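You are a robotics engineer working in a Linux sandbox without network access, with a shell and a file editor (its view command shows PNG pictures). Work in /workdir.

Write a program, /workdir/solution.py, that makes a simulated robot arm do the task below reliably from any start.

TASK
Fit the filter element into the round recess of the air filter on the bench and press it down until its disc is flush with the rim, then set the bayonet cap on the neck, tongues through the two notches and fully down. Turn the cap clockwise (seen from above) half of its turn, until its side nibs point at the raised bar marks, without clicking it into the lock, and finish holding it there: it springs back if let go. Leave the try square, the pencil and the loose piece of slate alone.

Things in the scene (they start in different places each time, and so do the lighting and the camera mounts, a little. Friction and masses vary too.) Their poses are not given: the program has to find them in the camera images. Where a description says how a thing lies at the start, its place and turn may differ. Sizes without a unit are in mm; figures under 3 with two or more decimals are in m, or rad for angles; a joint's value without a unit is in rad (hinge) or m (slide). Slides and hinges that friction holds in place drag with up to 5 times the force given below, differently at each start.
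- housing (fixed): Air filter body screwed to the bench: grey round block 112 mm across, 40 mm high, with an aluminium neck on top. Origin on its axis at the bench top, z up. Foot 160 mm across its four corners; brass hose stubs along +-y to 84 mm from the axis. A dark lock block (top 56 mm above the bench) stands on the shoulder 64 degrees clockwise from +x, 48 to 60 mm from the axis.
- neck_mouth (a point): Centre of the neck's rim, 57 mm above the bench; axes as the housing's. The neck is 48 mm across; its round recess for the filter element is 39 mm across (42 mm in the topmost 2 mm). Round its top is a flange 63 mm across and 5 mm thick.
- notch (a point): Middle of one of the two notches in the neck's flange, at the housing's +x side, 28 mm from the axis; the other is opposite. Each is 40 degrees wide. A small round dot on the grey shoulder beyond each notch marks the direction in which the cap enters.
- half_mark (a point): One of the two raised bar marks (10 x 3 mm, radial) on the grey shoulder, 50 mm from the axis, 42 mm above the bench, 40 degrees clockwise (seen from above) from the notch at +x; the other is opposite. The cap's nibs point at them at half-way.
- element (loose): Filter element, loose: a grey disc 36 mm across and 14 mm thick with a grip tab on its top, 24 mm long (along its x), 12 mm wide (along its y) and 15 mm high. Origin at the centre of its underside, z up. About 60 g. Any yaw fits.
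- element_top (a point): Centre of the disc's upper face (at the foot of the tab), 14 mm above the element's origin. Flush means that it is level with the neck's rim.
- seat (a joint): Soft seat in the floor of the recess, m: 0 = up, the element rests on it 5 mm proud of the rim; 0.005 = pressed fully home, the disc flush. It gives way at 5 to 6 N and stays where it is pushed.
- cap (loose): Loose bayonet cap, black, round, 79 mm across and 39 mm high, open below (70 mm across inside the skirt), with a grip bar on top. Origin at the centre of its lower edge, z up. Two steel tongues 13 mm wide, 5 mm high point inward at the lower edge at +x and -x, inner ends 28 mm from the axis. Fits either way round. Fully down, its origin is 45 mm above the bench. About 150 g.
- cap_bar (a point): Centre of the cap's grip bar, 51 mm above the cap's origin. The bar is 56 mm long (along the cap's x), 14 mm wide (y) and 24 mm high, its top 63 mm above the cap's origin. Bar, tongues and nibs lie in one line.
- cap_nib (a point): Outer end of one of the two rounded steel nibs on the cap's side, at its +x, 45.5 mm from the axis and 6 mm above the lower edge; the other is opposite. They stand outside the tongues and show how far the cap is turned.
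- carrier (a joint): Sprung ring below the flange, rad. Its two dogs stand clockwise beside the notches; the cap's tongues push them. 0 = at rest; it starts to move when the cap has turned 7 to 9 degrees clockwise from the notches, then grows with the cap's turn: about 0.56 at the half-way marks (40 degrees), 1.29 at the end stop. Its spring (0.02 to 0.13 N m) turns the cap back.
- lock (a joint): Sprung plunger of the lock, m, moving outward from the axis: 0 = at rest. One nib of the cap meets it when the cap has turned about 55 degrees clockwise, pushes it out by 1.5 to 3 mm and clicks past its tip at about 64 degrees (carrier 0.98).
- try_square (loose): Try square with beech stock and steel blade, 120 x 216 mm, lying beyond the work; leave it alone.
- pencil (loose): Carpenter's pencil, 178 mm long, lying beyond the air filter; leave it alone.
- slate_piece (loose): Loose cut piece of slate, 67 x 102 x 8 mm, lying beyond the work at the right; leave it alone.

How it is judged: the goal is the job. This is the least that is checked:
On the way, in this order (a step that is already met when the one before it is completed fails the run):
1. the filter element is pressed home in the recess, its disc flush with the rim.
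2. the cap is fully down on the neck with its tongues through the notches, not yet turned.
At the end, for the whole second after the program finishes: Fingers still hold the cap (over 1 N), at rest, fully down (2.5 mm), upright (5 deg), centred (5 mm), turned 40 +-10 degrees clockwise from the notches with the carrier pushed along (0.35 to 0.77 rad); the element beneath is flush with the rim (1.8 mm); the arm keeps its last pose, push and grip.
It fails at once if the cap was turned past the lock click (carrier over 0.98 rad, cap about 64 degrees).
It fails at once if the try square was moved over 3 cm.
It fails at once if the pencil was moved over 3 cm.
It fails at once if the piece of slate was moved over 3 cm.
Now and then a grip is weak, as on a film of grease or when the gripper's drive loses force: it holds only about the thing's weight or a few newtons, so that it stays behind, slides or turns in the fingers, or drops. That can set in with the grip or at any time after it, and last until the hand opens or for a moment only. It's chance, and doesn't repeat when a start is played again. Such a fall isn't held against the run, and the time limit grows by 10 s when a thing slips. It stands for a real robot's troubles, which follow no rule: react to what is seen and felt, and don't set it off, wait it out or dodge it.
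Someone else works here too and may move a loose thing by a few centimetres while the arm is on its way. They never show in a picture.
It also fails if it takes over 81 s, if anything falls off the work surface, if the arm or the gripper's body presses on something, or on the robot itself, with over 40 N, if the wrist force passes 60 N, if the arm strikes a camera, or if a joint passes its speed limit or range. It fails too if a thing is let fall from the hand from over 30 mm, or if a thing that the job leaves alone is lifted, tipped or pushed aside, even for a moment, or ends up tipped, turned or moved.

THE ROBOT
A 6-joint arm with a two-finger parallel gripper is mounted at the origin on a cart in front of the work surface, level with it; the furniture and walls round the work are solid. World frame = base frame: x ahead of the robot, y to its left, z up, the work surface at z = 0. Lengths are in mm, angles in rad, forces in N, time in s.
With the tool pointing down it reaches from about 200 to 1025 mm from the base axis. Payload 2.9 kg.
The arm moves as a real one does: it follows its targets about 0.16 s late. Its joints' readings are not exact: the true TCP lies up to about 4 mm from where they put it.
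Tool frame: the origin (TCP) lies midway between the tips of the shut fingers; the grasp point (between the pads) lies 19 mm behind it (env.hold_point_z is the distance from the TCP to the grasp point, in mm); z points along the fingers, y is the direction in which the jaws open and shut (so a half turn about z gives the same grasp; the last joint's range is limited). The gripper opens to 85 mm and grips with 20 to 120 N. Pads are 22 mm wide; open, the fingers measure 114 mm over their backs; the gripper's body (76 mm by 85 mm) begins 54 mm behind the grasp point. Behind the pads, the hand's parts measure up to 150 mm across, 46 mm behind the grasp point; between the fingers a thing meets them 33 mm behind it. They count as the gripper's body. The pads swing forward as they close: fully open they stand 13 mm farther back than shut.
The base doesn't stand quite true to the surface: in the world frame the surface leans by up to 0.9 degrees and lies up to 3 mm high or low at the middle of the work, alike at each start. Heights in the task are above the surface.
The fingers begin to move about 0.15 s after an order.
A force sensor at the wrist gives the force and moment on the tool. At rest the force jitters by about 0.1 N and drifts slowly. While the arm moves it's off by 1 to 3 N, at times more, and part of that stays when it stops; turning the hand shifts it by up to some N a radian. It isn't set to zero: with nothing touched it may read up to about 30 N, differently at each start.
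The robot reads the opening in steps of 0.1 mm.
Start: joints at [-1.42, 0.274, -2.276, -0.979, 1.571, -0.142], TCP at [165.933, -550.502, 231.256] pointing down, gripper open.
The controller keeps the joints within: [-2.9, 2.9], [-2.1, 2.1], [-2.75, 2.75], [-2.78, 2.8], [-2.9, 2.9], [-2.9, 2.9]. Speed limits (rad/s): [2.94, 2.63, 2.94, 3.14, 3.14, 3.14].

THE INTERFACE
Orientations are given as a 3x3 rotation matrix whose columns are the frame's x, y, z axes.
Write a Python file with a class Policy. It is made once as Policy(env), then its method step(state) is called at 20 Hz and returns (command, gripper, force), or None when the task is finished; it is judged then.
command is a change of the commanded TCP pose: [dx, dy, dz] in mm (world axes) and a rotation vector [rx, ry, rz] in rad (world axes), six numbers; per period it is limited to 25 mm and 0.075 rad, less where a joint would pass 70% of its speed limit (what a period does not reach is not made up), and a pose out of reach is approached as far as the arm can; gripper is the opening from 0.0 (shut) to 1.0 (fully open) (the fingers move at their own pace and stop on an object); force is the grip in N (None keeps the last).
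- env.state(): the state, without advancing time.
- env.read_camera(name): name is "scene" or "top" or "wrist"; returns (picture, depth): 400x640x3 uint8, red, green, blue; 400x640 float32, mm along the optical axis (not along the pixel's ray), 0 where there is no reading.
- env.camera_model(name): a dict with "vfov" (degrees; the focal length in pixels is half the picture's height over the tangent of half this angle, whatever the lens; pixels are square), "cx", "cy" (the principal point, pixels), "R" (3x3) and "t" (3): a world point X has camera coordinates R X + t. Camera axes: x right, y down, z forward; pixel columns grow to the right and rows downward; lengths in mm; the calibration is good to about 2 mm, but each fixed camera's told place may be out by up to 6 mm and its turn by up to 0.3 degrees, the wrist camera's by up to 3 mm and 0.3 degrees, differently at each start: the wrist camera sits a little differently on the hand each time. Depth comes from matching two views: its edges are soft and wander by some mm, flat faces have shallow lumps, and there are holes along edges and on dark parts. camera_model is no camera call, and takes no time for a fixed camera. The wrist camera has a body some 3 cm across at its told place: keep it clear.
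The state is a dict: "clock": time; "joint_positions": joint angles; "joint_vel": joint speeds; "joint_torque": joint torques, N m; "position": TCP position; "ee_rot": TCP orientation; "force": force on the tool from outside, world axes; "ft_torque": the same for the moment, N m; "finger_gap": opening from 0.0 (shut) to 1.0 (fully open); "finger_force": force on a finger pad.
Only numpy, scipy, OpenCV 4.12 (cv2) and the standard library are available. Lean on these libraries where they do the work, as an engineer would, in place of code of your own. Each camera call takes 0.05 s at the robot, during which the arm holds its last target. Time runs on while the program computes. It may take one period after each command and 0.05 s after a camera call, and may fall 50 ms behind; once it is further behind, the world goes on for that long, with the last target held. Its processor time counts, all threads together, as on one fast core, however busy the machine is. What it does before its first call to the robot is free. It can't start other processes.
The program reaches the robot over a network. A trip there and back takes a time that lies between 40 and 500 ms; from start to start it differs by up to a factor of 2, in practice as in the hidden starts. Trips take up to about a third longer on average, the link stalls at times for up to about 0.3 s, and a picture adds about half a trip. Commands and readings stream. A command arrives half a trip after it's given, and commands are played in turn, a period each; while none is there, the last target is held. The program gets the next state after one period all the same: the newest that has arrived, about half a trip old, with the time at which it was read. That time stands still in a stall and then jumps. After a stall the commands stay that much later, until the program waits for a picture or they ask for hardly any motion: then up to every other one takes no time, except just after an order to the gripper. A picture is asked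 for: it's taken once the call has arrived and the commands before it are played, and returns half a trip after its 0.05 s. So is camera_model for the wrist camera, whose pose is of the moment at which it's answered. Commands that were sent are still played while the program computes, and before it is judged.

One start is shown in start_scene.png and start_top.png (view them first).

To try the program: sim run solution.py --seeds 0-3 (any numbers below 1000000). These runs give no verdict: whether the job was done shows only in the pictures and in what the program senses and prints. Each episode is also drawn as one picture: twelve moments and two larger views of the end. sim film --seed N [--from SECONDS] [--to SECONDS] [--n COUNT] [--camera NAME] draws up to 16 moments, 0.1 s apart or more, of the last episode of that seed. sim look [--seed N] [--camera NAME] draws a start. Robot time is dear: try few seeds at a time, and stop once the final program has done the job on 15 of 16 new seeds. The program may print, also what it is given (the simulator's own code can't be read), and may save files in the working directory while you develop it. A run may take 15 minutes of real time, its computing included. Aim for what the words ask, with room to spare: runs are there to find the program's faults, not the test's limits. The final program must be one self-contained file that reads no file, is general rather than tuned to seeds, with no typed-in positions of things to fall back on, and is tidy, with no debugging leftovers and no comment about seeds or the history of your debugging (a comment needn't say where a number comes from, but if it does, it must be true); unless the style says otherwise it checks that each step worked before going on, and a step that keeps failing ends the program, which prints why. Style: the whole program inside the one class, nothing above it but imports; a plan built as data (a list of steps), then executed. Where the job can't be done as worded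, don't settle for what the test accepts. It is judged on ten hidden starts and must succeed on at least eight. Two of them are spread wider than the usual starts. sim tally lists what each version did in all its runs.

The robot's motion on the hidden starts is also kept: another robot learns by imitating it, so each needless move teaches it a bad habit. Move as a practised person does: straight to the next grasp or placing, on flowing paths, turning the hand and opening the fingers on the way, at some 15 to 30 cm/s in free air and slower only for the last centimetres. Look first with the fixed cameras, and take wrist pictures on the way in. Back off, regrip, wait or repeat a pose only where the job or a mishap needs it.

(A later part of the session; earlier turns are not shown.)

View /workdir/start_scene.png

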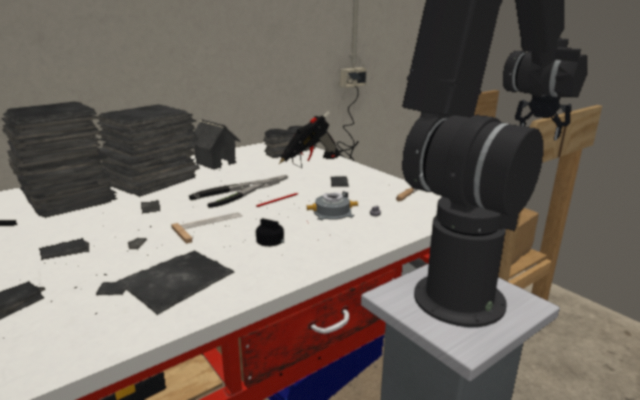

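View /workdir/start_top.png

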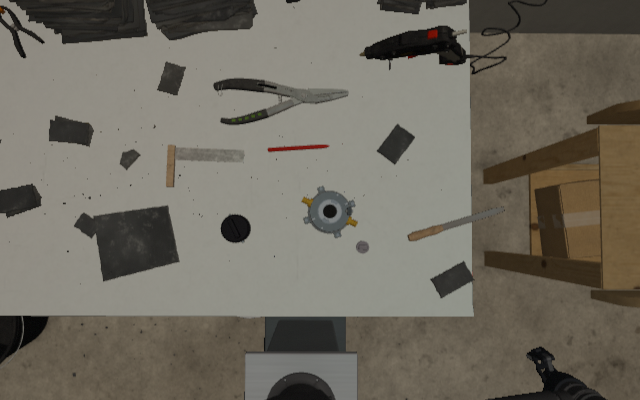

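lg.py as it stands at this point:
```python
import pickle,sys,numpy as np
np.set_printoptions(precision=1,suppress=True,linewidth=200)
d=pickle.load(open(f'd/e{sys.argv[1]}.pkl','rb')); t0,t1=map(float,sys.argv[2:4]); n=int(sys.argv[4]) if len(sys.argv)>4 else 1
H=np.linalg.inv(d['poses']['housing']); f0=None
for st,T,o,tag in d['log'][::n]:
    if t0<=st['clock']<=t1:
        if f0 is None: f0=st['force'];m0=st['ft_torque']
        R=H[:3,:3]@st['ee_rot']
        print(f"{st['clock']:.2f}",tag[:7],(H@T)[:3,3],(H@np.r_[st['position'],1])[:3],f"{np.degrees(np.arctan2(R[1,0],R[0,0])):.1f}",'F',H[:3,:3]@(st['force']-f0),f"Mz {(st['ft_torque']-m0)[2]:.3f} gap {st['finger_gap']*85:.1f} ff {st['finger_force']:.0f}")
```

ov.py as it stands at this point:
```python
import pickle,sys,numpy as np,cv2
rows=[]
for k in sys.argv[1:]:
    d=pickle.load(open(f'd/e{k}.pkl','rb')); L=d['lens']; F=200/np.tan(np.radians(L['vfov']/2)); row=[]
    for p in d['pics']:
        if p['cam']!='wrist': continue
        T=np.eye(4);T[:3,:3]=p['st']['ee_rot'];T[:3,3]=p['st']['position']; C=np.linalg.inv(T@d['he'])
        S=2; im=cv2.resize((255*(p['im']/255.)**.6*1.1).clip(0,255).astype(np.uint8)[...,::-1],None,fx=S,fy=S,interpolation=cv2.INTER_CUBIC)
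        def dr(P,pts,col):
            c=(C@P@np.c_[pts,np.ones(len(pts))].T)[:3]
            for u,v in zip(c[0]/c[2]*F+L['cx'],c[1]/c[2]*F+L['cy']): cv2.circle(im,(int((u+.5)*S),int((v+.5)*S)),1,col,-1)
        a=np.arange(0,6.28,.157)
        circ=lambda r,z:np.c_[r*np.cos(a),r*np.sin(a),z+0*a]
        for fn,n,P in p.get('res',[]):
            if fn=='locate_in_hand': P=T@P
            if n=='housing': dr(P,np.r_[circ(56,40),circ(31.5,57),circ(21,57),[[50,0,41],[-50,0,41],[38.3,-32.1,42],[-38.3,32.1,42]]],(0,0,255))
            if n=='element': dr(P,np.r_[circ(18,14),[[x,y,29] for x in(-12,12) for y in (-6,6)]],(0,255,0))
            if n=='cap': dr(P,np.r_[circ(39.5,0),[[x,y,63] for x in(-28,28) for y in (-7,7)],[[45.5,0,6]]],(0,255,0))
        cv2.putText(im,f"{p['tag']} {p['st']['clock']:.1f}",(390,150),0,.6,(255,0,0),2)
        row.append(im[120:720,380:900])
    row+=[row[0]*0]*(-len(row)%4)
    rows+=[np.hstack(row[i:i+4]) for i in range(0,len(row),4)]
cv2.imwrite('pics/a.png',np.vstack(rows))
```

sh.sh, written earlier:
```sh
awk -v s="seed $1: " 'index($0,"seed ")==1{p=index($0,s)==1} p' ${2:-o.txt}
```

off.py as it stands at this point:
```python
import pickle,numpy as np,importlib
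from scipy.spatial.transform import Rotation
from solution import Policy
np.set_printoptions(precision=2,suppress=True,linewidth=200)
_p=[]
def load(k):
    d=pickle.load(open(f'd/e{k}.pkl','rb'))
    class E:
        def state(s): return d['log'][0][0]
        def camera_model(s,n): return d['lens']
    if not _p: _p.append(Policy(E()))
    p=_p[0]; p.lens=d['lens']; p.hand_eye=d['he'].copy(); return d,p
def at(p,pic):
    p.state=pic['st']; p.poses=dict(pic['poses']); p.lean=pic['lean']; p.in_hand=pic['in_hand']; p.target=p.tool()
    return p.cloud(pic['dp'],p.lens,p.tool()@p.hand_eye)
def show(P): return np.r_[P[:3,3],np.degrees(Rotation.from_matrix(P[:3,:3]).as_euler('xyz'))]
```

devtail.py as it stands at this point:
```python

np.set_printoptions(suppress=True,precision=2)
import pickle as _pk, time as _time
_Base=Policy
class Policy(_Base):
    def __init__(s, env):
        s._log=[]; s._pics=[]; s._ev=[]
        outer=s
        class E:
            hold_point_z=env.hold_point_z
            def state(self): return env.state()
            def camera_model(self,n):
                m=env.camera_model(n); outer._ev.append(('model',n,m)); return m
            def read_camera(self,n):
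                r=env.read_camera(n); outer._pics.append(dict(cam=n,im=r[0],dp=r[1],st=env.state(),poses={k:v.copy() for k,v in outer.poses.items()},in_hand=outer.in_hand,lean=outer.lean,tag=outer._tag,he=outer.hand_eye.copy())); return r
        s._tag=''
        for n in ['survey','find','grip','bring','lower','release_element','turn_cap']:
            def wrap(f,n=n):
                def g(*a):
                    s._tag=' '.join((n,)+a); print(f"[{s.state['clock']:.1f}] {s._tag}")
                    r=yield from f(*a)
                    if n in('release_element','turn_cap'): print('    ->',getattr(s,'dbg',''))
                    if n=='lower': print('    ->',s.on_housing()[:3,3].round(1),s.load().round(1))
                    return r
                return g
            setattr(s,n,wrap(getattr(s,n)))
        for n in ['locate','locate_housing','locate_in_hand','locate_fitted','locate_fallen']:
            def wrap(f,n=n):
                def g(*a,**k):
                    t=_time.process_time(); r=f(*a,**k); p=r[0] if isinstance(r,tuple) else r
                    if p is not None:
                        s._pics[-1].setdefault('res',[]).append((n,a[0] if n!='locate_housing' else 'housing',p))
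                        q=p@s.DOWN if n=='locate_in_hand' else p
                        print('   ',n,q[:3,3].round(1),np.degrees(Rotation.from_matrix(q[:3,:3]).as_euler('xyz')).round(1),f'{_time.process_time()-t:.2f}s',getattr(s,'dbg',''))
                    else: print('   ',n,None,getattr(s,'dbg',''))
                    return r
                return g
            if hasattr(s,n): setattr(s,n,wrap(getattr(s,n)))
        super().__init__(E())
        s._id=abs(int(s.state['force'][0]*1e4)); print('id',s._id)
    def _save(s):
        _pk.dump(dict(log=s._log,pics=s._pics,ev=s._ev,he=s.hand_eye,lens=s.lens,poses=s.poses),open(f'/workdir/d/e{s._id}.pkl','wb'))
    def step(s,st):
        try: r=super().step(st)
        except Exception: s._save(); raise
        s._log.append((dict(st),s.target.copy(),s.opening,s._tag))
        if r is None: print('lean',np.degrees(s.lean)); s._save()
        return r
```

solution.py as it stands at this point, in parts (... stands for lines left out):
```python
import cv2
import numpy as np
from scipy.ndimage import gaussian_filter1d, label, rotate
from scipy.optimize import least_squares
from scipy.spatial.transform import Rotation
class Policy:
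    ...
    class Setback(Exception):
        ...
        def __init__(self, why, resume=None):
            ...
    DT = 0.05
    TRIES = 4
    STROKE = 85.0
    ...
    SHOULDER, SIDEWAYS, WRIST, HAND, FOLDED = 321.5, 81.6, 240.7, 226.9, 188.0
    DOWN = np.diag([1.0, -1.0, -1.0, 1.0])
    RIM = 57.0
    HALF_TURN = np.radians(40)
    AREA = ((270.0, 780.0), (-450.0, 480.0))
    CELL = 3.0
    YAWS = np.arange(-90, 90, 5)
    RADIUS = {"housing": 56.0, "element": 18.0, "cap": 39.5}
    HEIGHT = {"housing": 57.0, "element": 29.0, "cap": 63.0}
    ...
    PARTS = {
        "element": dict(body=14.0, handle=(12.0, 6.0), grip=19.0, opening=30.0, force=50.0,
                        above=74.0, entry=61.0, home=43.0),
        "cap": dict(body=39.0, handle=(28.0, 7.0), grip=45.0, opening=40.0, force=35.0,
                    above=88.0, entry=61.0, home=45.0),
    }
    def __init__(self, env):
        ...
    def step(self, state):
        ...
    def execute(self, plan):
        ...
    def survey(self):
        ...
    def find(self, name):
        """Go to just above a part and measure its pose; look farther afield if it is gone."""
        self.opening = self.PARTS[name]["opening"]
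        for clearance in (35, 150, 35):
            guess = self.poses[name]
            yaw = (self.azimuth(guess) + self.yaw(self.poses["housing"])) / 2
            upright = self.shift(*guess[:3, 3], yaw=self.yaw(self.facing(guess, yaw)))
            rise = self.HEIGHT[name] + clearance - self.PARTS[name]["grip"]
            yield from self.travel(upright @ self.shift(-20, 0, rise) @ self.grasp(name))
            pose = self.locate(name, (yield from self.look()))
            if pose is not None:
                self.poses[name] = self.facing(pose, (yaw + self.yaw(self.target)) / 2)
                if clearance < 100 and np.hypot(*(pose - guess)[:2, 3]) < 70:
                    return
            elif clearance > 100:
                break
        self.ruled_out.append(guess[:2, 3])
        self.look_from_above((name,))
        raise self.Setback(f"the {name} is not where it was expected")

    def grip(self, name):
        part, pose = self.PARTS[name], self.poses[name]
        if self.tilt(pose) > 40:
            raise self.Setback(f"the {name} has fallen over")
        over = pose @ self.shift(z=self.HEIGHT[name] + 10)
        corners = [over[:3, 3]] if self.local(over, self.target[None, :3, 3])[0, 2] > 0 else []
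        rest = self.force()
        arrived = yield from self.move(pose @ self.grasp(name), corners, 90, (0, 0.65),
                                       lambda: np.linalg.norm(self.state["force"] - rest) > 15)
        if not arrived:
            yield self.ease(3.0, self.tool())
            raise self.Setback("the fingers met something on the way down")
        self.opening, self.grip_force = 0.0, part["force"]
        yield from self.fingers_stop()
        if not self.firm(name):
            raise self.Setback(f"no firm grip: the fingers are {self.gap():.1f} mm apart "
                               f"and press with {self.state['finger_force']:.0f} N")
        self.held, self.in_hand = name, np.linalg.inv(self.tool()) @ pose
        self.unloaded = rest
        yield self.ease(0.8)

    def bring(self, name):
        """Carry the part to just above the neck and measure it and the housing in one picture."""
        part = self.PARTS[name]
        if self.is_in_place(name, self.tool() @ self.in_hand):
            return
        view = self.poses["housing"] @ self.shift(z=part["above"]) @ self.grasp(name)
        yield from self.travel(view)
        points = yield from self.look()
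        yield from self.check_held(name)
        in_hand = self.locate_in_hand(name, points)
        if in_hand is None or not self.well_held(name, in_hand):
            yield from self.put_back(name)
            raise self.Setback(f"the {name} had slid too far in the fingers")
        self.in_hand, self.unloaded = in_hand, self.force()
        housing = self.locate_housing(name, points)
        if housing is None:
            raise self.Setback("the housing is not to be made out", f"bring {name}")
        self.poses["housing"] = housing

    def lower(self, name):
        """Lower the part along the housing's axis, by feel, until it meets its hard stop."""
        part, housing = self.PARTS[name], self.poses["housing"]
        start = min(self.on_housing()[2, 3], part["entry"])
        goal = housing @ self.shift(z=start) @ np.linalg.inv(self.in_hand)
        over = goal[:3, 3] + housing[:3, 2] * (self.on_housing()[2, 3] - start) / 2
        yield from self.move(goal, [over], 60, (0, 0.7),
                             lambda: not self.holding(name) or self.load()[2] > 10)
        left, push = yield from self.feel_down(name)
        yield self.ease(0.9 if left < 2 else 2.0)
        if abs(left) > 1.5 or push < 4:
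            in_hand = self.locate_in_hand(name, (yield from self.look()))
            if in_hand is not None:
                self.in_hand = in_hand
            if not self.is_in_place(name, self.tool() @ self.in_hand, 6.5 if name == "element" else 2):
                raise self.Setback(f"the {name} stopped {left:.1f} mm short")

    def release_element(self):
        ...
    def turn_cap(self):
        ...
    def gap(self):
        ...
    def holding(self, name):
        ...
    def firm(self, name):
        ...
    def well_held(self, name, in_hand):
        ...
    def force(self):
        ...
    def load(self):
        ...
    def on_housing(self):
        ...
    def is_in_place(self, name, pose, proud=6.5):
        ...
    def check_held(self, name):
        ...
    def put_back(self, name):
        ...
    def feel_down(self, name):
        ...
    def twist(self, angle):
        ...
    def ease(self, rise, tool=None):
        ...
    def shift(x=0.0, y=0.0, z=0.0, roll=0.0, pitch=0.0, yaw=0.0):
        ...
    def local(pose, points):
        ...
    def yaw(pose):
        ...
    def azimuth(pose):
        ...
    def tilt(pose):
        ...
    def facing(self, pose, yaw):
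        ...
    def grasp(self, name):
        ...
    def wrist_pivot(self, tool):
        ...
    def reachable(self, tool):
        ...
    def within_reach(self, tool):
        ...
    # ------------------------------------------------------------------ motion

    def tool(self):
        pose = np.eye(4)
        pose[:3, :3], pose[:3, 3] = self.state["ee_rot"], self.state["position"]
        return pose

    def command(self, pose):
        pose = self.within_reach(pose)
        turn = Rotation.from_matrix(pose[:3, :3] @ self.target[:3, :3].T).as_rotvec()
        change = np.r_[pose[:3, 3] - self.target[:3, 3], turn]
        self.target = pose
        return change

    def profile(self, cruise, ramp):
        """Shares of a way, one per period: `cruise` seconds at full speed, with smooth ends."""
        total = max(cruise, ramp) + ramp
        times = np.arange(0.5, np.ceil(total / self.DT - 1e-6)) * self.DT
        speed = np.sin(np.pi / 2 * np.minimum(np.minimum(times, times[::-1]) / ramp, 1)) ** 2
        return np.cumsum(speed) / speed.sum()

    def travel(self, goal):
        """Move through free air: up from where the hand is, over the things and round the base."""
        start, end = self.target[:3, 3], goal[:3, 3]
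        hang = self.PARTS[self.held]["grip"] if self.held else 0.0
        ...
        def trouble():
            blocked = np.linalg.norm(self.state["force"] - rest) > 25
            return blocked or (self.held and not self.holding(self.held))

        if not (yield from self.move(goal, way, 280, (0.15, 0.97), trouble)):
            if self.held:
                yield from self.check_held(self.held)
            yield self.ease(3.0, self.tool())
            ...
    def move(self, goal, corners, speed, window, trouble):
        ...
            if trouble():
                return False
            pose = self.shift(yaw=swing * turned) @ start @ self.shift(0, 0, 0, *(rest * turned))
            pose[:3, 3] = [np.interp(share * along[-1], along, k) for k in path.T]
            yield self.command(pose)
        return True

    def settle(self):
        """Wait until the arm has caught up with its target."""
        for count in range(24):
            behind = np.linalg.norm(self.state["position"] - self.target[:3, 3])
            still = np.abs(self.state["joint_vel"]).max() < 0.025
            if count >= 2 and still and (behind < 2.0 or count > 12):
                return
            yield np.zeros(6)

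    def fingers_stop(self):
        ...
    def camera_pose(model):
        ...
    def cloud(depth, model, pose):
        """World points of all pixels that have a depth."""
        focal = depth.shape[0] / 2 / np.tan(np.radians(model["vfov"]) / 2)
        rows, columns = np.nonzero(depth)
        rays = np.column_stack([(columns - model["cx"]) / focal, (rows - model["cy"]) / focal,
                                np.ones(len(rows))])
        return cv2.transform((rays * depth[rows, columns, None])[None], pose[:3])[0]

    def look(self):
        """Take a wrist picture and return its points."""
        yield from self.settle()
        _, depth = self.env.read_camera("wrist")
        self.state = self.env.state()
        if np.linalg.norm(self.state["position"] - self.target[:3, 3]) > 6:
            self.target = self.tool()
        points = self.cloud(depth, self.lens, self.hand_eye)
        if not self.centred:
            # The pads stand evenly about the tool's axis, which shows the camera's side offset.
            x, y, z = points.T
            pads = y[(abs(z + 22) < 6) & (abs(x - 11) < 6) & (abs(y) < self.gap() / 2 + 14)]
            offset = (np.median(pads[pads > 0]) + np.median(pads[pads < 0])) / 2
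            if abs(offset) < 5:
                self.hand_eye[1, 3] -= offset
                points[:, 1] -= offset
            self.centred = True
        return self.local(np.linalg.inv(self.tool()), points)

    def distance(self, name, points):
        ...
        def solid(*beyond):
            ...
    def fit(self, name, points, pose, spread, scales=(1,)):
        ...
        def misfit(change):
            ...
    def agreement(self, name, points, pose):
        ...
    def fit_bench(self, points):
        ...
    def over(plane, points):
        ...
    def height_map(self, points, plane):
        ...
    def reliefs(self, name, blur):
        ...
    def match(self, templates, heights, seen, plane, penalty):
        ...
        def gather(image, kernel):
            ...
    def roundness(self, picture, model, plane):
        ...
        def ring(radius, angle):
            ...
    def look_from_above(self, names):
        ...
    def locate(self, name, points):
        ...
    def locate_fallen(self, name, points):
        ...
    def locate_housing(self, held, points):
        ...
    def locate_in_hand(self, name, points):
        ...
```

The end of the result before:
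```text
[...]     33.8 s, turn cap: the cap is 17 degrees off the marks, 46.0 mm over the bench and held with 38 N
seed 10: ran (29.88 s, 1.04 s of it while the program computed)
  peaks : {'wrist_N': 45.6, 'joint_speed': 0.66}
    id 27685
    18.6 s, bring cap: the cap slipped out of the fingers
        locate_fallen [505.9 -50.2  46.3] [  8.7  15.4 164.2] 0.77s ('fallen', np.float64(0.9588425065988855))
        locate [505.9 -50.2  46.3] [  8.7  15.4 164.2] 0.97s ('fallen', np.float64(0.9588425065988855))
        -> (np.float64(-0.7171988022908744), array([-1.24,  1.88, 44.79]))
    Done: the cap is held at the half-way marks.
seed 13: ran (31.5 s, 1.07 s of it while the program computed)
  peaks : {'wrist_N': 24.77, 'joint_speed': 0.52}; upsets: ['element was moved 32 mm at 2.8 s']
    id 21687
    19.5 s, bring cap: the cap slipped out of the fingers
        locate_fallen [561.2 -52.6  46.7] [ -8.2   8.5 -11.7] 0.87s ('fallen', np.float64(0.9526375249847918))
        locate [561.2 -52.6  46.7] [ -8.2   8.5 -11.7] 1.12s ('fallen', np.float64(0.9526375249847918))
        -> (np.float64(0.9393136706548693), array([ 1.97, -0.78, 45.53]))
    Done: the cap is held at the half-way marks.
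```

```bash
cd /workdir; sh sh.sh 5; python3 lg.py 17439 8.5 11 2;  python3 lg.py 17439 28 36 3; python3 ov.py 17439; ls pics | tail -8
```

View /workdir/pics/a.png

```text
seed 5: stopped at 35.67 s: the force at the wrist passed 60 N (35.67 s, 0.78 s of it while the program computed)
  peaks (forces smoothed over 0.04 s; joint_speed as a share of its limit): {'wrist_N': 61.07, 'joint_speed': 0.6}
  printed:
    id 17439
    [0.0] survey
    [0.0] find element
        locate [ 518.6 -251.5   -8.9] [ 0.8 -0.1 29. ] 0.10s 0.9620422346966052
    [2.9] grip element
    [4.5] bring element
    DROP 6.0167
    6.7 s, bring element: the element slipped out of the fingers
    [6.7] find element
        locate_fallen [501.2 -18.8  47.4] [ 10.   15.1 168.7] 0.49s ('fallen', np.float64(0.9726575525175059))
        locate [501.2 -18.8  47.4] [ 10.   15.1 168.7] 0.58s ('fallen', np.float64(0.9726575525175059))
    [7.8] grip element
    [9.8] bring element
    10.2 s, bring element: something is in the way
    [10.2] bring element
    10.4 s, bring element: something is in the way
    [10.4] bring element
        locate_in_hand [ 1.7  0.4 18.8] [ 0.1 -0.2  0. ] 0.07s 0.9822485207100592
        locate_housing [496.  -12.6  -4.7] [  0.5   0.5 -12. ] 0.09s 0.867327231505584
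    [11.7] lower element
        -> [ 1.8  0.2 43.2] [-17.8   2.8  21.5]
    [17.7] release_element
        -> -0.044989273553980524
    [18.9] find cap
        locate [491.2 229.8  -1.6] [ 0.3 -0.3 65.1] 0.13s 0.9392491467576792
    [21.4] grip cap
    [23.1] bring cap
        locate_in_hand [ 3.   1.4 48.2] [-0.7  3.1 -0.5] 0.05s 0.954961213384277
        locate_housing [495.8 -12.6  -5.1] [  0.5   0.5 -11.9] 0.05s 0.7699836867862969
    [25.6] lower cap
        -> [-0.5  0.  46.4] [-1.5 -0.2  6.8]
    [30.0] turn_cap
        locate_in_hand [ 3.2  1.4 48.6] [-0.9  4.1 -0.7] 0.08s 0.9492167025799313
    33.8 s, turn cap: the cap is 17 degrees off the marks, 46.0 mm over the bench and held with 38 N
    [33.8] grip cap
    [35.2] bring cap
    [35.2] lower cap
8.52 lower e [-0.4  0.2 73.5] [-0.1 -0.4 76. ] -0.4 F [0. 0. 0.] Mz 0.000 gap 10.4 ff 52
8.62 lower e [-0.4  0.2 72.7] [-0.2 -0.4 75.2] -0.4 F [0.  0.4 0.1] Mz -0.005 gap 10.4 ff 52
8.72 lower e [-0.5  0.3 71.9] [-0.2 -0.4 74.4] -0.4 F [ 0.7 -0.3  0.3] Mz 0.004 gap 10.4 ff 52
8.82 lower e [-0.5  0.3 71.1] [-0.3 -0.2 73.6] -0.4 F [-0.2 -0.2  0.5] Mz 0.021 gap 10.4 ff 52
8.91 lower e [-0.5  0.3 70.3] [-0.5  0.  72.8] -0.4 F [ 0.  -0.4  0.1] Mz 0.016 gap 10.4 ff 52
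9.02 lower e [-0.5  0.3 69.5] [-0.6  0.1 71.9] -0.3 F [-0.3 -0.3  0.2] Mz 0.021 gap 10.4 ff 52
9.12 lower e [-0.5  0.3 68.7] [-0.7  0.1 71.1] -0.3 F [-0.2  0.2  0.7] Mz -0.002 gap 10.4 ff 52
9.22 lower e [-0.5  0.2 67.9] [-0.3  0.1 70.4] -0.3 F [ 0.  -0.1  0.2] Mz -0.001 gap 10.4 ff 52
9.32 lower e [-0.5  0.2 67.1] [ 0.   0.1 69.7] -0.3 F [ 0.1 -0.1  0.7] Mz 0.011 gap 10.4 ff 52
9.42 lower e [-0.6  0.2 66.3] [-0.1  0.1 68.9] -0.3 F [0.  0.1 0.4] Mz 0.014 gap 10.4 ff 52
9.51 lower e [-0.7  0.2 65.5] [-0.2  0.1 68.1] -0.3 F [-0.  -0.6  0.4] Mz 0.015 gap 10.4 ff 52
9.62 lower e [-0.7  0.2 64.7] [-0.2  0.1 67.4] -0.3 F [-4.2 -0.4 12.7] Mz 0.020 gap 10.4 ff 53
9.72 lower e [-0.8  0.2 63.9] [-0.1  0.1 66.8] -0.3 F [-5.8  0.3 12.5] Mz 0.018 gap 10.4 ff 53
9.82 lower e [-0.9  0.2 63.1] [-0.1  0.1 66.1] -0.3 F [-5.6  0.4 12.4] Mz 0.009 gap 10.4 ff 53
9.92 lower e [-1.   0.2 62.5] [-0.2  0.1 65.4] -0.3 F [-4.4  1.  12.4] Mz 0.010 gap 10.4 ff 53
10.02 lower e [-1.1  0.2 62.1] [-0.2  0.1 64.6] -0.3 F [-3.   1.1 12.5] Mz 0.006 gap 10.4 ff 53
10.12 lower e [-1.1  0.2 61.9] [-0.3  0.1 63.9] -0.3 F [-1.3  1.8 12.2] Mz -0.010 gap 10.4 ff 53
10.22 lower e [-1.1  0.2 61.7] [-0.3  0.  63.4] -0.3 F [-0.1  1.8 12.1] Mz -0.007 gap 10.4 ff 53
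10.32 lower e [-1.2  0.2 61.5] [-0.3  0.  63.1] -0.3 F [-0.1  1.9 11.8] Mz -0.013 gap 10.4 ff 53
10.41 lower e [-1.2  0.2 61.3] [-0.3  0.  63. ] -0.3 F [-0.3  2.1 12. ] Mz -0.008 gap 10.4 ff 53
10.52 lower e [-1.2  0.2 61.1] [-0.3  0.  62.8] -0.3 F [-0.5  2.4 11.8] Mz -0.019 gap 10.4 ff 53
10.62 lower e [-1.3  0.1 60.9] [-0.3  0.  62.6] -0.3 F [-0.   2.4 11.8] Mz -0.014 gap 10.4 ff 53
10.71 lower e [-1.3  0.1 60.7] [-0.3  0.  62.5] -0.3 F [ 0.   2.4 12.1] Mz -0.013 gap 10.4 ff 53
10.82 lower e [-1.4  0.1 60.5] [-0.3  0.  62.4] -0.3 F [-2.3  2.3 16.7] Mz -0.004 gap 10.4 ff 54
10.92 release [-1.4  0.2 61.8] [-0.2  0.  62.3] -0.3 F [-5.   2.1 21.4] Mz 0.011 gap 10.4 ff 54
film_58_5.png
film_9_0.png
film_9_1.png
film_9_2.png
look_1.png
w6.png
w7.png
w8.png
```

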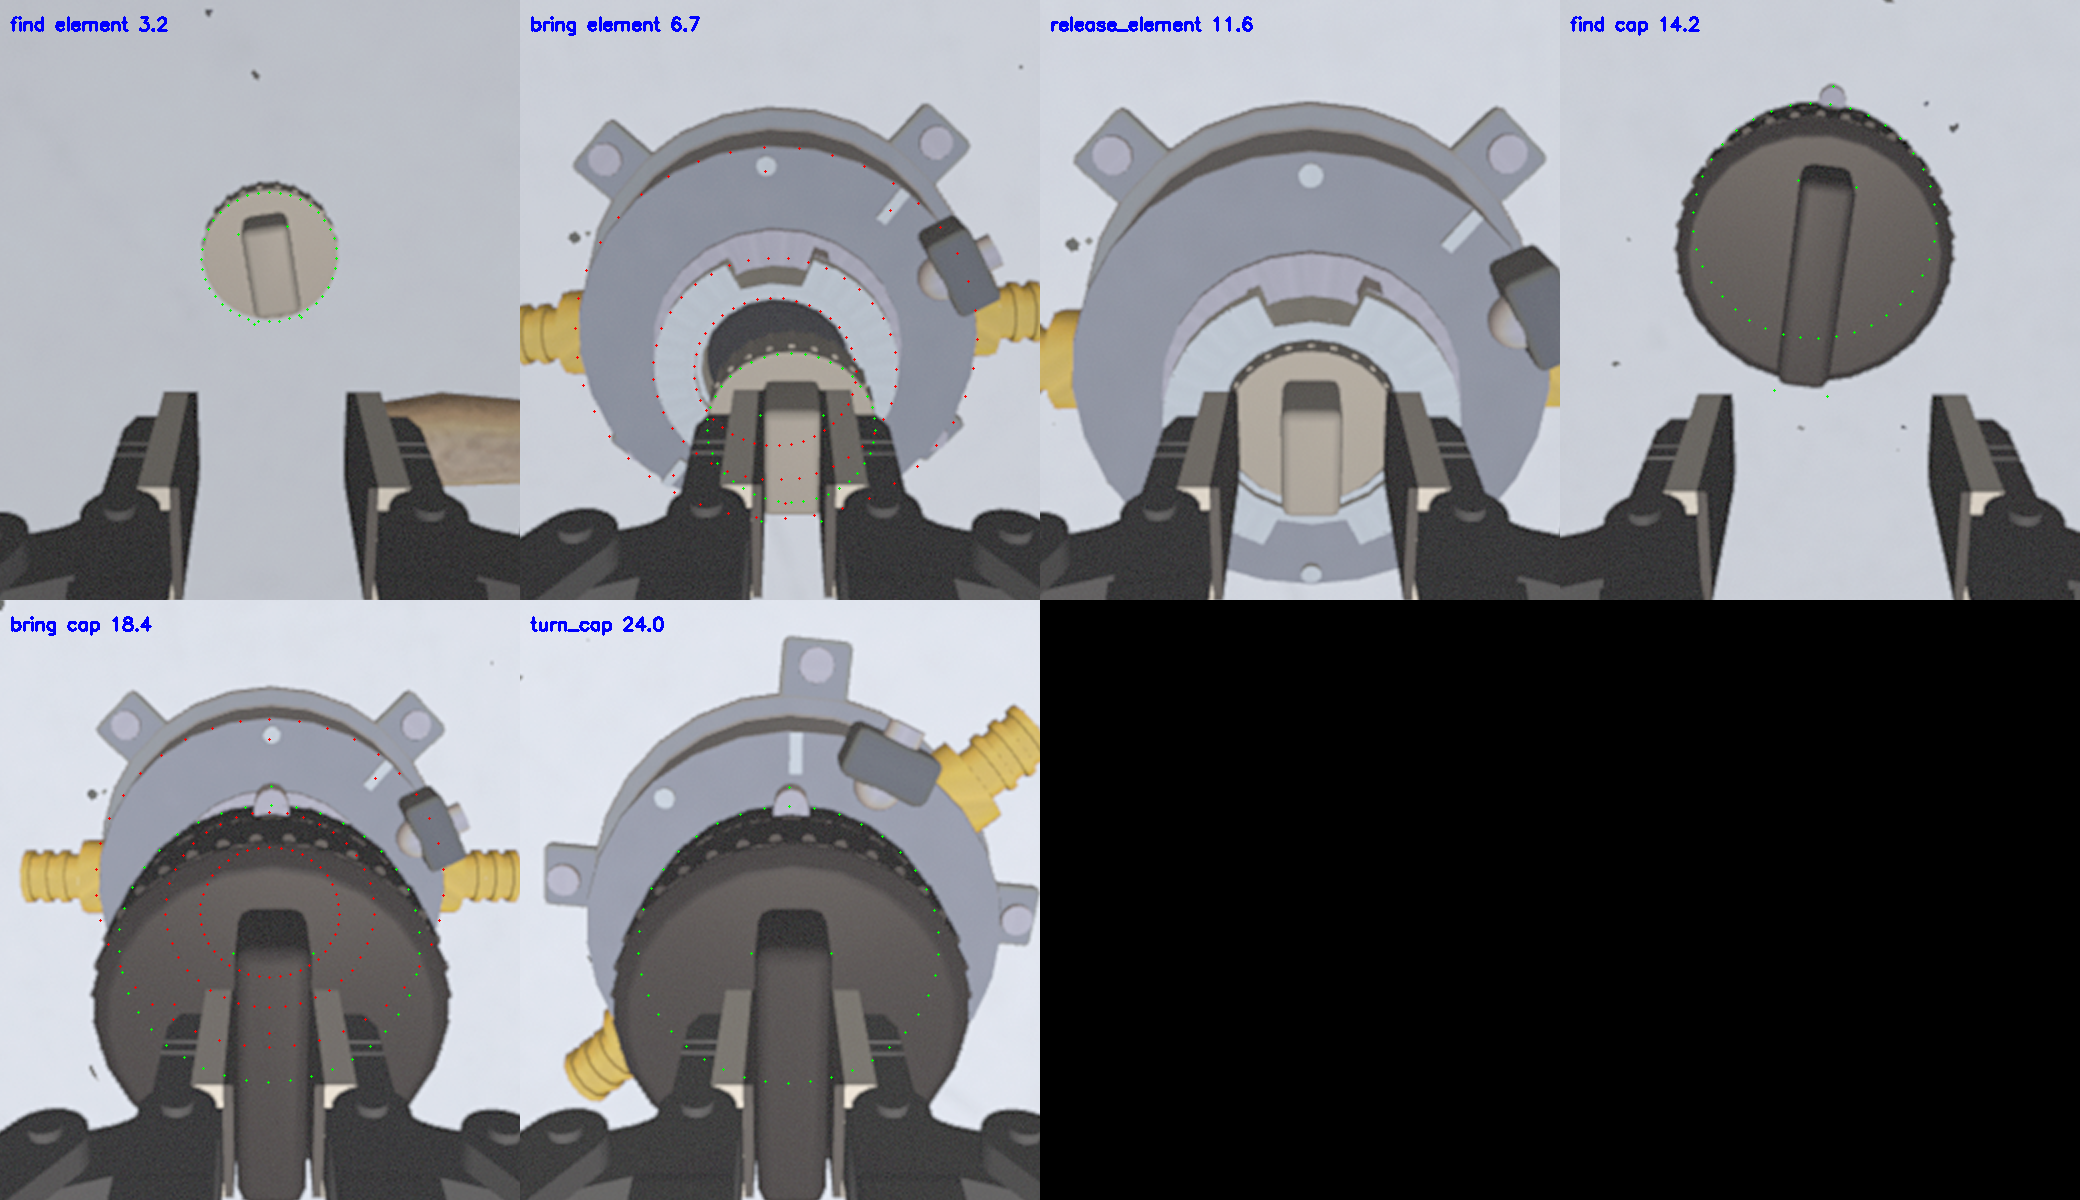

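```bash
cd /workdir; cat > pk.py <<'E'
import pickle,numpy as np,sys,os,glob,re
ids=sys.argv[1:] or re.findall(r'id (\d+)',open('o.txt').read())
for k in ids:
    d=pickle.load(open(f'd/e{k}.pkl','rb')); f0=d['log'][0][0]['force']; o={}
    for l in d['log']:
        f=np.linalg.norm(l[0]['force']-f0)
        if f>o.get(l[3],(0,))[0]: o[l[3]]=(round(float(f)),round(l[0]['clock'],1))
    weak=[round(l[0]['clock'],1) for l in d['log'] if l[2]==0 and l[3].split()[0] in('bring','lower','turn_cap') and l[0]['finger_force']<.7*(35 if 'cap' in l[3] else 50)]
    print(k,{a:b for a,b in o.items() if b[0]>14},'weak',weak[:1]+weak[-1:])
E
python3 pk.py 27685 21687 95690
python3 - <<'E'
s=open('solution.py').read()
def between(a,b,new):
    global s
    i=s.index(a); j=s.index(b,i) if b else len(s); s=s[:i]+new+s[j:]
def rep(a,b):
    global s
    assert a in s,a
    s=s.replace(a,b)
between("    def command(self","    def profile",'''    def command(self, pose):
        """The command that takes the target to this pose, or as far as one period allows."""
        pose = self.within_reach(pose)
        way = pose[:3, 3] - self.target[:3, 3]
        turn = Rotation.from_matrix(pose[:3, :3] @ self.target[:3, :3].T).as_rotvec()
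        change = np.r_[way / max(np.linalg.norm(way) / 20, 1),
                       turn / max(np.linalg.norm(turn) / 0.072, 1)]
        place = self.target[:3, 3] + change[:3]
        self.target = self.shift(0, 0, 0, *change[3:]) @ self.target
        self.target[:3, 3] = place
        return change

''')
rep('''        if np.linalg.norm(self.state["position"] - self.target[:3, 3]) > 6:
            self.target = self.tool()
''','')
rep('''    def look(self):''','''    def look_from(self, view):
        """Travel to a pose in free air and return the points of a wrist picture taken there."""
        yield from self.travel(view)
        points = yield from self.look()
        # What a joint's speed limit held back is not made up: go on from where the arm is.
        behind = np.linalg.inv(self.tool()) @ self.target
        if (np.linalg.norm(behind[:3, 3]) > 3
                or Rotation.from_matrix(behind[:3, :3]).magnitude() > 0.015):
            self.target = self.tool()
        return points

    def look(self):''')
rep('''            yield from self.travel(upright @ self.shift(-20, 0, rise) @ self.grasp(name))
            pose = self.locate(name, (yield from self.look()))
''','''            view = upright @ self.shift(-20, 0, rise) @ self.grasp(name)
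            pose = self.locate(name, (yield from self.look_from(view)))
''')
rep('''        yield from self.travel(view)
        points = yield from self.look()
        yield from self.check_held(name)
''','''        points = yield from self.look_from(view)
        yield from self.check_held(name)
''')
rep('''        view = self.poses["housing"] @ self.shift(z=part["above"])''','''        x, y, z = self.on_housing()[:3, 3]
        if np.hypot(x, y) < 60 + self.RADIUS[name] and 15 < z < part["entry"]:
            # It lies on the housing: lift it clear before turning it.
            clear = self.shift(z=part["entry"] + 8 - z) @ self.target
            yield from self.move(clear, [], 60, (0, 1), lambda: np.linalg.norm(self.load()) > 25)
        view = self.poses["housing"] @ self.shift(z=part["above"])''')
between('''        start = min(self.on_housing()''',"        left, push = yield from self.feel_down",'''        if not self.is_in_place(name, self.tool() @ self.in_hand):
            goal = housing @ self.shift(z=part["entry"]) @ np.linalg.inv(self.in_hand)
            over = goal[:3, 3] + housing[:3, 2] * (part["above"] - part["entry"]) / 2
            yield from self.move(goal, [over], 60, (0, 0.7),
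                                 lambda: not self.holding(name) or self.load()[2] > 10)
''')
rep('''            yield self.ease(3.0, self.tool())
            raise self.Setback("the fingers''','''            yield from self.recoil()
            raise self.Setback("the fingers''')
rep('''            yield self.ease(3.0, self.tool())
            raise self.Setback("something''','''            yield from self.recoil()
            raise self.Setback("something''')
rep('''    def settle(self):''','''    def recoil(self):
        """After running into something, draw the target back to just above where the hand is."""
        tool = self.tool()
        for _ in range(4):
            yield self.ease(3.0, tool)

    def settle(self):''')
open('solution.py','w').write(s)
s=open('devtail.py').read()
s=s.replace("        if r is None: print('lean'","""        if np.linalg.norm(st['force']-s._log[0][0]['force'])>38: _pk.dump(dict(log=s._log,poses=s.poses),open(f'/workdir/d/e{s._id}.pkl','wb'))
        if r is None: print('lean'""")
open('devtail.py','w').write(s)
E
python3 lg.py 27685 20 23.5 2
```

```text
27685 {'grip element': (17, 6.0), 'lower element': (16, 12.0), 'release_element': (21, 12.1), 'bring cap': (24, 22.3), 'turn_cap': (48, 27.5)} weak [17.5, 17.9]
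21687 {'lower element': (19, 12.8), 'release_element': (25, 13.0)} weak [19.1, 19.1]
95690 {'lower element': (17, 17.0), 'release_element': (21, 17.1)} weak [7.5, 11.8]
20.24 grip ca [-20.2  -0.1 164.4] [-20.3  -0.5 165.1] 0.0 F [0. 0. 0.] Mz 0.000 gap 40.0 ff 0
20.34 grip ca [-20.7   0.7 161.9] [-20.3  -0.5 165.1] 0.0 F [ 0.1  0.1 -0.2] Mz -0.002 gap 40.0 ff 0
20.44 grip ca [-21.6   2.4 156.2] [-20.4  -0.8 165.4] 0.1 F [-0.4 -1.  -1.4] Mz -0.004 gap 40.0 ff 0
20.54 grip ca [-23.    4.8 148.4] [-17.5  -0.3 169.4] 0.2 F [-0.  -0.1  0.8] Mz -0.021 gap 40.0 ff 0
20.64 grip ca [-24.4   7.4 140.2] [-16.2   1.1 168.5] 0.6 F [ 1.1 -1.  -0.8] Mz -0.013 gap 40.0 ff 0
20.74 grip ca [-25.7   9.8 132. ] [-18.3   3.1 161. ] 1.3 F [ 1.8 -0.4 -1.1] Mz -0.012 gap 40.0 ff 0
20.84 grip ca [-26.6  11.8 123.6] [-20.4   5.5 152. ] 2.1 F [ 0.1 -0.3 -0.7] Mz -0.034 gap 40.0 ff 0
20.94 grip ca [-25.7  12.2 115. ] [-23.5   8.  140.7] 3.0 F [0.4 0.4 0.7] Mz -0.028 gap 40.0 ff 0
21.04 grip ca [-23.5  11.2 106.7] [-26.8  10.2 128.2] 3.7 F [-0.3  0.6 -0.1] Mz -0.027 gap 40.0 ff 0
21.15 grip ca [-21.4  10.2  99.7] [-29.   11.3 117. ] 4.0 F [-0.2  1.  -0.7] Mz -0.029 gap 40.0 ff 0
21.24 grip ca [-20.2   9.6  95.6] [-29.3  10.8 110.5] 4.1 F [-1.  -0.2 -0.4] Mz -0.036 gap 40.0 ff 0
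21.35 grip ca [-19.8   9.4  94.4] [-26.4  11.2 104.3] 4.1 F [-0.3  0.3  0.4] Mz -0.045 gap 40.0 ff 0
21.44 grip ca [-19.8   9.4  94.3] [-23.4  11.6  99.8] 4.0 F [-0.   1.1 -0.9] Mz -0.030 gap 40.0 ff 0
21.54 grip ca [-19.8   9.4  94.3] [-21.4  10.9  96.3] 4.0 F [ 0.6  0.6 -0.8] Mz -0.044 gap 40.0 ff 0
21.64 grip ca [-19.8   9.4  94.3] [-20.6  10.   95.3] 4.0 F [-0.6 -0.1  0. ] Mz -0.048 gap 40.0 ff 0
21.74 grip ca [-19.8   9.4  94.3] [-20.2   9.4  95.6] 4.0 F [ 0.1  0.  -0.6] Mz -0.037 gap 28.1 ff 0
21.84 grip ca [-19.8   9.4  94.3] [-19.7   9.2  95.8] 4.0 F [ 1.  -5.2  1.2] Mz -0.207 gap 13.2 ff 24
21.94 bring c [-19.3   9.5  95.4] [-19.5   9.1  95.8] 4.0 F [-0.4  0.1  2.8] Mz -0.048 gap 13.0 ff 38
22.04 bring c [-19.3   9.5  97.5] [-19.3   9.   95.7] 4.0 F [-1.4  0.3  6.1] Mz -0.048 gap 13.0 ff 39
22.14 bring c [-19.4   9.5 104.7] [-19.3   9.   95.7] 4.0 F [-0.9 -0.1  3.9] Mz -0.047 gap 13.0 ff 38
22.24 bring c [-19.5   9.6 116.7] [-19.2   8.9  95.7] 4.0 F [-0.7  0.7  5.6] Mz -0.015 gap 13.0 ff 38
22.35 bring c [-17.8   8.8 130.4] [-20.2   7.9  95.2] 3.8 F [ 4.3  2.5 17.8] Mz 0.282 gap 13.0 ff 40
22.44 bring c [ -7.7   3.4 132.9] [-22.9   7.9  97.5] 3.2 F [8.5 0.9 2. ] Mz 0.292 gap 13.0 ff 38
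22.54 bring c [ -1.4  -0.  133. ] [-23.3   7.4 109. ] 2.4 F [-0.1  0.1 -3.7] Mz -0.010 gap 13.0 ff 38
22.65 bring c [  0.5  -1.  133. ] [-14.4   4.8 122.7] 1.4 F [ 0.4 -0.6 -1.5] Mz -0.009 gap 13.0 ff 38
22.74 bring c [  0.6  -1.1 133. ] [ -3.    1.2 130.8] 0.7 F [ 2.6 -0.1 -0.1] Mz -0.003 gap 13.0 ff 38
22.84 bring c [  0.6  -1.1 133. ] [  3.1  -1.6 132.8] 0.3 F [ 0.4 -0.5 -0.9] Mz -0.011 gap 13.0 ff 38
22.94 bring c [  0.6  -1.1 133. ] [  1.3  -2.2 129.2] 0.3 F [-0.8  0.  -2.9] Mz -0.024 gap 13.0 ff 38
23.05 bring c [  0.6  -1.1 133. ] [ -0.6  -1.6 127.1] 0.3 F [-0.   0.2 -1.4] Mz 0.000 gap 13.0 ff 38
23.14 bring c [  0.6  -1.1 133. ] [ -1.2  -1.3 126.4] 0.3 F [-0.3  0.2 -1.2] Mz 0.003 gap 13.0 ff 38
23.24 bring c [  0.6  -1.1 133. ] [ -1.2  -1.1 126.8] 0.3 F [ 0.  -0.2 -1.7] Mz 0.002 gap 13.0 ff 38
23.34 bring c [  0.6  -1.1 133. ] [ -0.9  -1.  128. ] 0.3 F [ 0.5 -0.9 -1.4] Mz 0.015 gap 13.0 ff 38
```

```bash
cd /workdir; sh sh.sh 10 | tail -12; python3 lg.py 27685 25.5 30 1
```

```text
        locate [505.9 -50.2  46.3] [  8.7  15.4 164.2] 0.97s ('fallen', np.float64(0.9588425065988855))
    [19.7] grip cap
    [21.9] bring cap
        locate_in_hand [ 2.7 -0.5 46. ] [-0.1  0.9 -0.6] 0.07s 0.959398406848175
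        locate_housing [511.1 -54.9  -5.4] [  0.4   0.6 -19.7] 0.06s 0.7281695286810377
    [23.5] lower cap
        -> [-0.3 -0.5 45.7] [-1.  -1.2  7.6]
    [26.2] turn_cap
        locate_in_hand [ 0.6 -1.  45.8] [ 0.4 -1.   0.2] 0.07s 0.9623608299595142
        -> (np.float64(-0.7171988022908744), array([-1.24,  1.88, 44.79]))
    Done: the cap is held at the half-way marks.
    lean 0.0
25.52 lower c [-3.  -0.4 98.2] [-3.5 -0.  96.6] -0.3 F [0. 0. 0.] Mz 0.000 gap 13.0 ff 38
25.57 lower c [-2.9 -0.4 97.8] [-3.5 -0.  96.2] -0.3 F [ 0.1  0.2 -0.7] Mz 0.008 gap 13.0 ff 38
25.61 lower c [-2.9 -0.4 97.4] [-3.5 -0.  95.9] -0.3 F [ 0.3  0.  -0.6] Mz 0.020 gap 13.0 ff 38
25.67 lower c [-2.9 -0.4 97. ] [-3.5 -0.  95.4] -0.3 F [-0.3  0.1 -0.6] Mz 0.014 gap 13.0 ff 38
25.72 lower c [-2.9 -0.4 96.6] [-3.6 -0.  95. ] -0.3 F [-0.6 -0.2 -0.5] Mz 0.013 gap 13.0 ff 38
25.76 lower c [-2.9 -0.4 96.2] [-3.6 -0.1 94.6] -0.3 F [-0.6 -0.2 -0.6] Mz 0.015 gap 13.0 ff 38
25.81 lower c [-2.9 -0.4 95.8] [-3.6 -0.3 94.2] -0.3 F [-0.3 -0.  -0.2] Mz 0.018 gap 13.0 ff 38
25.87 lower c [-2.8 -0.4 95.5] [-3.6 -0.3 93.7] -0.3 F [-0.   0.4 -0.5] Mz 0.006 gap 13.0 ff 38
25.91 lower c [-2.8 -0.3 95.3] [-3.6 -0.3 93.4] -0.3 F [-0.6 -0.1 -0.4] Mz 0.000 gap 13.0 ff 38
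25.96 lower c [-2.8 -0.3 95.1] [-3.6 -0.3 93. ] -0.3 F [-0.2 -0.  -0.4] Mz 0.003 gap 13.0 ff 38
26.01 lower c [-2.8 -0.3 95. ] [-3.7 -0.3 92.6] -0.3 F [-0.   0.3 -0.2] Mz 0.012 gap 13.0 ff 38
26.07 lower c [-2.8 -0.3 94.9] [-3.7 -0.3 92.1] -0.3 F [-0.3  0.7 -0.1] Mz 0.004 gap 13.0 ff 38
26.12 lower c [-2.7 -0.2 94.8] [-3.8 -0.3 91.8] -0.3 F [-0.   0.1  0.3] Mz 0.013 gap 13.0 ff 38
26.16 lower c [-1.9 -0.2 95.7] [-3.7 -0.3 91.7] -0.3 F [ 0.1 -1.   4.8] Mz 0.036 gap 13.0 ff 38
26.21 turn_ca [-1.9 -0.2 95.7] [-3.6 -0.3 91.6] -0.3 F [-0.9 -1.5  7.3] Mz 0.065 gap 13.0 ff 39
26.27 turn_ca [-1.9 -0.2 95.7] [-3.5 -0.3 91.6] -0.3 F [-1.5 -1.9  8.7] Mz 0.073 gap 13.0 ff 39
26.27 turn_ca [-1.9 -0.1 95.7] [-3.5 -0.3 91.6] -0.3 F [-1.5 -1.9  8.7] Mz 0.073 gap 13.0 ff 39
26.27 turn_ca [-1.9 -0.1 95.7] [-3.5 -0.3 91.6] -0.3 F [-1.5 -1.9  8.7] Mz 0.073 gap 13.0 ff 39
26.27 turn_ca [-1.9 -0.1 95.7] [-3.5 -0.3 91.6] -0.3 F [-1.5 -1.9  8.7] Mz 0.073 gap 13.0 ff 39
26.46 turn_ca [-1.9 -0.  95.7] [-3.1 -0.3 91.8] -0.4 F [-0.6  0.1  1.5] Mz 0.020 gap 13.0 ff 38
26.51 turn_ca [-1.9  0.  95.7] [-3.1 -0.3 91.8] -0.4 F [-0.5  0.2  1.5] Mz 0.021 gap 13.0 ff 38
26.56 turn_ca [-1.9  0.1 95.7] [-3.1 -0.2 91.8] -0.4 F [-0.1 -0.5  1.3] Mz 0.025 gap 13.0 ff 38
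26.61 turn_ca [-1.8  0.1 95.7] [-3.1 -0.1 91.8] -0.6 F [ 0.2 -0.2  0.9] Mz 0.023 gap 13.0 ff 38
26.66 turn_ca [-1.8  0.2 95.7] [-3.1  0.1 91.8] -1.0 F [-0.1  0.1  1.3] Mz 0.021 gap 13.0 ff 38
26.71 turn_ca [-1.8  0.3 95.7] [-3.2  0.2 91.8] -1.7 F [ 0.1 -0.4  1.4] Mz 0.015 gap 13.0 ff 38
26.76 turn_ca [-1.8  0.3 95.7] [-3.2  0.3 91.8] -2.8 F [-0.3 -0.6  1.6] Mz 0.010 gap 13.0 ff 38
26.81 turn_ca [-1.8  0.4 95.7] [-3.2  0.4 91.8] -4.2 F [-0.6 -0.2  1.4] Mz -0.008 gap 13.0 ff 38
26.86 turn_ca [-1.8  0.4 95.7] [-3.3  0.6 91.8] -5.8 F [-1.1 -1.   0.8] Mz -0.012 gap 13.0 ff 38
26.91 turn_ca [-1.7  0.5 95.7] [-3.3  0.7 91.8] -7.6 F [-0.  -1.   1.6] Mz 0.013 gap 13.0 ff 38
26.96 turn_ca [-1.7  0.5 95.7] [-3.3  0.8 91.8] -9.4 F [-1.3 -1.9  0.6] Mz 0.005 gap 13.0 ff 38
27.02 turn_ca [-1.7  0.6 95.7] [-3.5  1.  91.7] -11.6 F [-1.3 -2.3  7.5] Mz 0.032 gap 13.0 ff 39
27.07 turn_ca [-1.6  0.6 95.8] [-3.6  0.9 91.5] -13.5 F [-0.3 -1.8 14.6] Mz 0.085 gap 13.0 ff 40
27.11 turn_ca [-1.4  0.7 95.9] [-3.7  0.9 91.4] -15.1 F [-0.5 -1.6 19.4] Mz 0.096 gap 13.0 ff 40
27.16 turn_ca [-1.3  0.7 96. ] [-3.9  1.  91.3] -17.0 F [ 0.7 -2.8 25.4] Mz 0.088 gap 13.0 ff 41
27.21 turn_ca [-1.1  0.8 96.2] [-4.   1.  91.1] -18.9 F [-0.5 -2.  28.7] Mz 0.110 gap 13.0 ff 42
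27.27 turn_ca [-0.9  0.8 96.3] [-4.   1.  90.8] -21.1 F [-0.4 -1.6 28. ] Mz 0.086 gap 13.1 ff 42
27.31 turn_ca [-0.7  0.9 96.5] [-3.9  1.2 90.7] -22.7 F [ 0.2  1.2 33. ] Mz 0.119 gap 13.1 ff 43
27.36 turn_ca [-0.6  0.9 96.6] [-3.7  1.3 90.6] -24.6 F [-0.1  0.4 33.4] Mz 0.168 gap 13.1 ff 43
27.41 turn_ca [-0.4  0.9 96.8] [-3.4  1.5 90.6] -26.5 F [-1.9  1.5 37.9] Mz 0.200 gap 13.1 ff 44
27.46 turn_ca [-0.3  0.9 96.9] [-3.2  1.7 90.5] -28.4 F [-1.7  2.4 44.1] Mz 0.224 gap 13.1 ff 44
27.52 turn_ca [-0.1  0.9 97.1] [-2.9  1.9 90.5] -30.7 F [-1.8  1.6 48.7] Mz 0.251 gap 13.1 ff 45
27.57 turn_ca [ 0.   0.9 97.2] [-2.7  2.  90.6] -32.6 F [-0.8  0.8 45. ] Mz 0.211 gap 13.1 ff 44
27.61 turn_ca [ 0.   0.9 97.2] [-2.7  2.1 90.6] -34.1 F [-0.1  1.6 40.4] Mz 0.205 gap 13.1 ff 44
27.66 turn_ca [ 0.   0.9 97.2] [-2.7  2.1 90.6] -35.9 F [ 0.6  1.7 37.1] Mz 0.168 gap 13.1 ff 43
27.72 turn_ca [ 0.   0.9 97.2] [-2.7  2.2 90.6] -37.6 F [ 0.7  1.4 33.9] Mz 0.139 gap 13.1 ff 43
27.76 turn_ca [ 0.   0.9 97.2] [-2.7  2.2 90.6] -38.5 F [ 0.7  1.6 32.8] Mz 0.137 gap 13.1 ff 43
27.82 turn_ca [ 0.   0.9 97.2] [-2.7  2.2 90.6] -39.5 F [ 0.9  1.5 31.3] Mz 0.119 gap 13.0 ff 42
27.87 turn_ca [ 0.   0.9 97.2] [-2.7  2.3 90.6] -39.9 F [ 0.7  1.6 29.4] Mz 0.120 gap 13.0 ff 42
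27.91 turn_ca [ 0.   0.9 97.2] [-2.7  2.3 90.6] -40.2 F [ 0.6  1.5 28.9] Mz 0.114 gap 13.0 ff 42
27.96 turn_ca [ 0.   0.9 97.2] [-2.7  2.3 90.6] -40.3 F [ 0.7  1.7 29.1] Mz 0.118 gap 13.0 ff 42
28.02 turn_ca [ 0.   0.9 97.2] [-2.7  2.3 90.6] -40.5 F [ 0.6  1.7 29.5] Mz 0.112 gap 13.0 ff 42
28.06 turn_ca [ 0.   0.9 97.2] [-2.7  2.3 90.6] -40.5 F [ 0.9  1.8 29.3] Mz 0.124 gap 13.0 ff 42
28.11 turn_ca [ 0.   0.9 97.2] [-2.7  2.3 90.6] -40.5 F [ 0.8  1.7 29.1] Mz 0.124 gap 13.0 ff 42
28.17 turn_ca [ 0.   0.9 97.2] [-2.7  2.3 90.6] -40.5 F [ 0.9  2.  29.6] Mz 0.125 gap 13.0 ff 42
28.21 turn_ca [ 0.   0.9 97.2] [-2.7  2.3 90.6] -40.5 F [ 0.8  1.8 29.4] Mz 0.085 gap 13.0 ff 42
28.26 turn_ca [-2.7  2.3 90.6] [-2.7  2.3 90.6] -40.5 F [ 0.9  1.8 29.5] Mz 0.117 gap 13.0 ff 42
```

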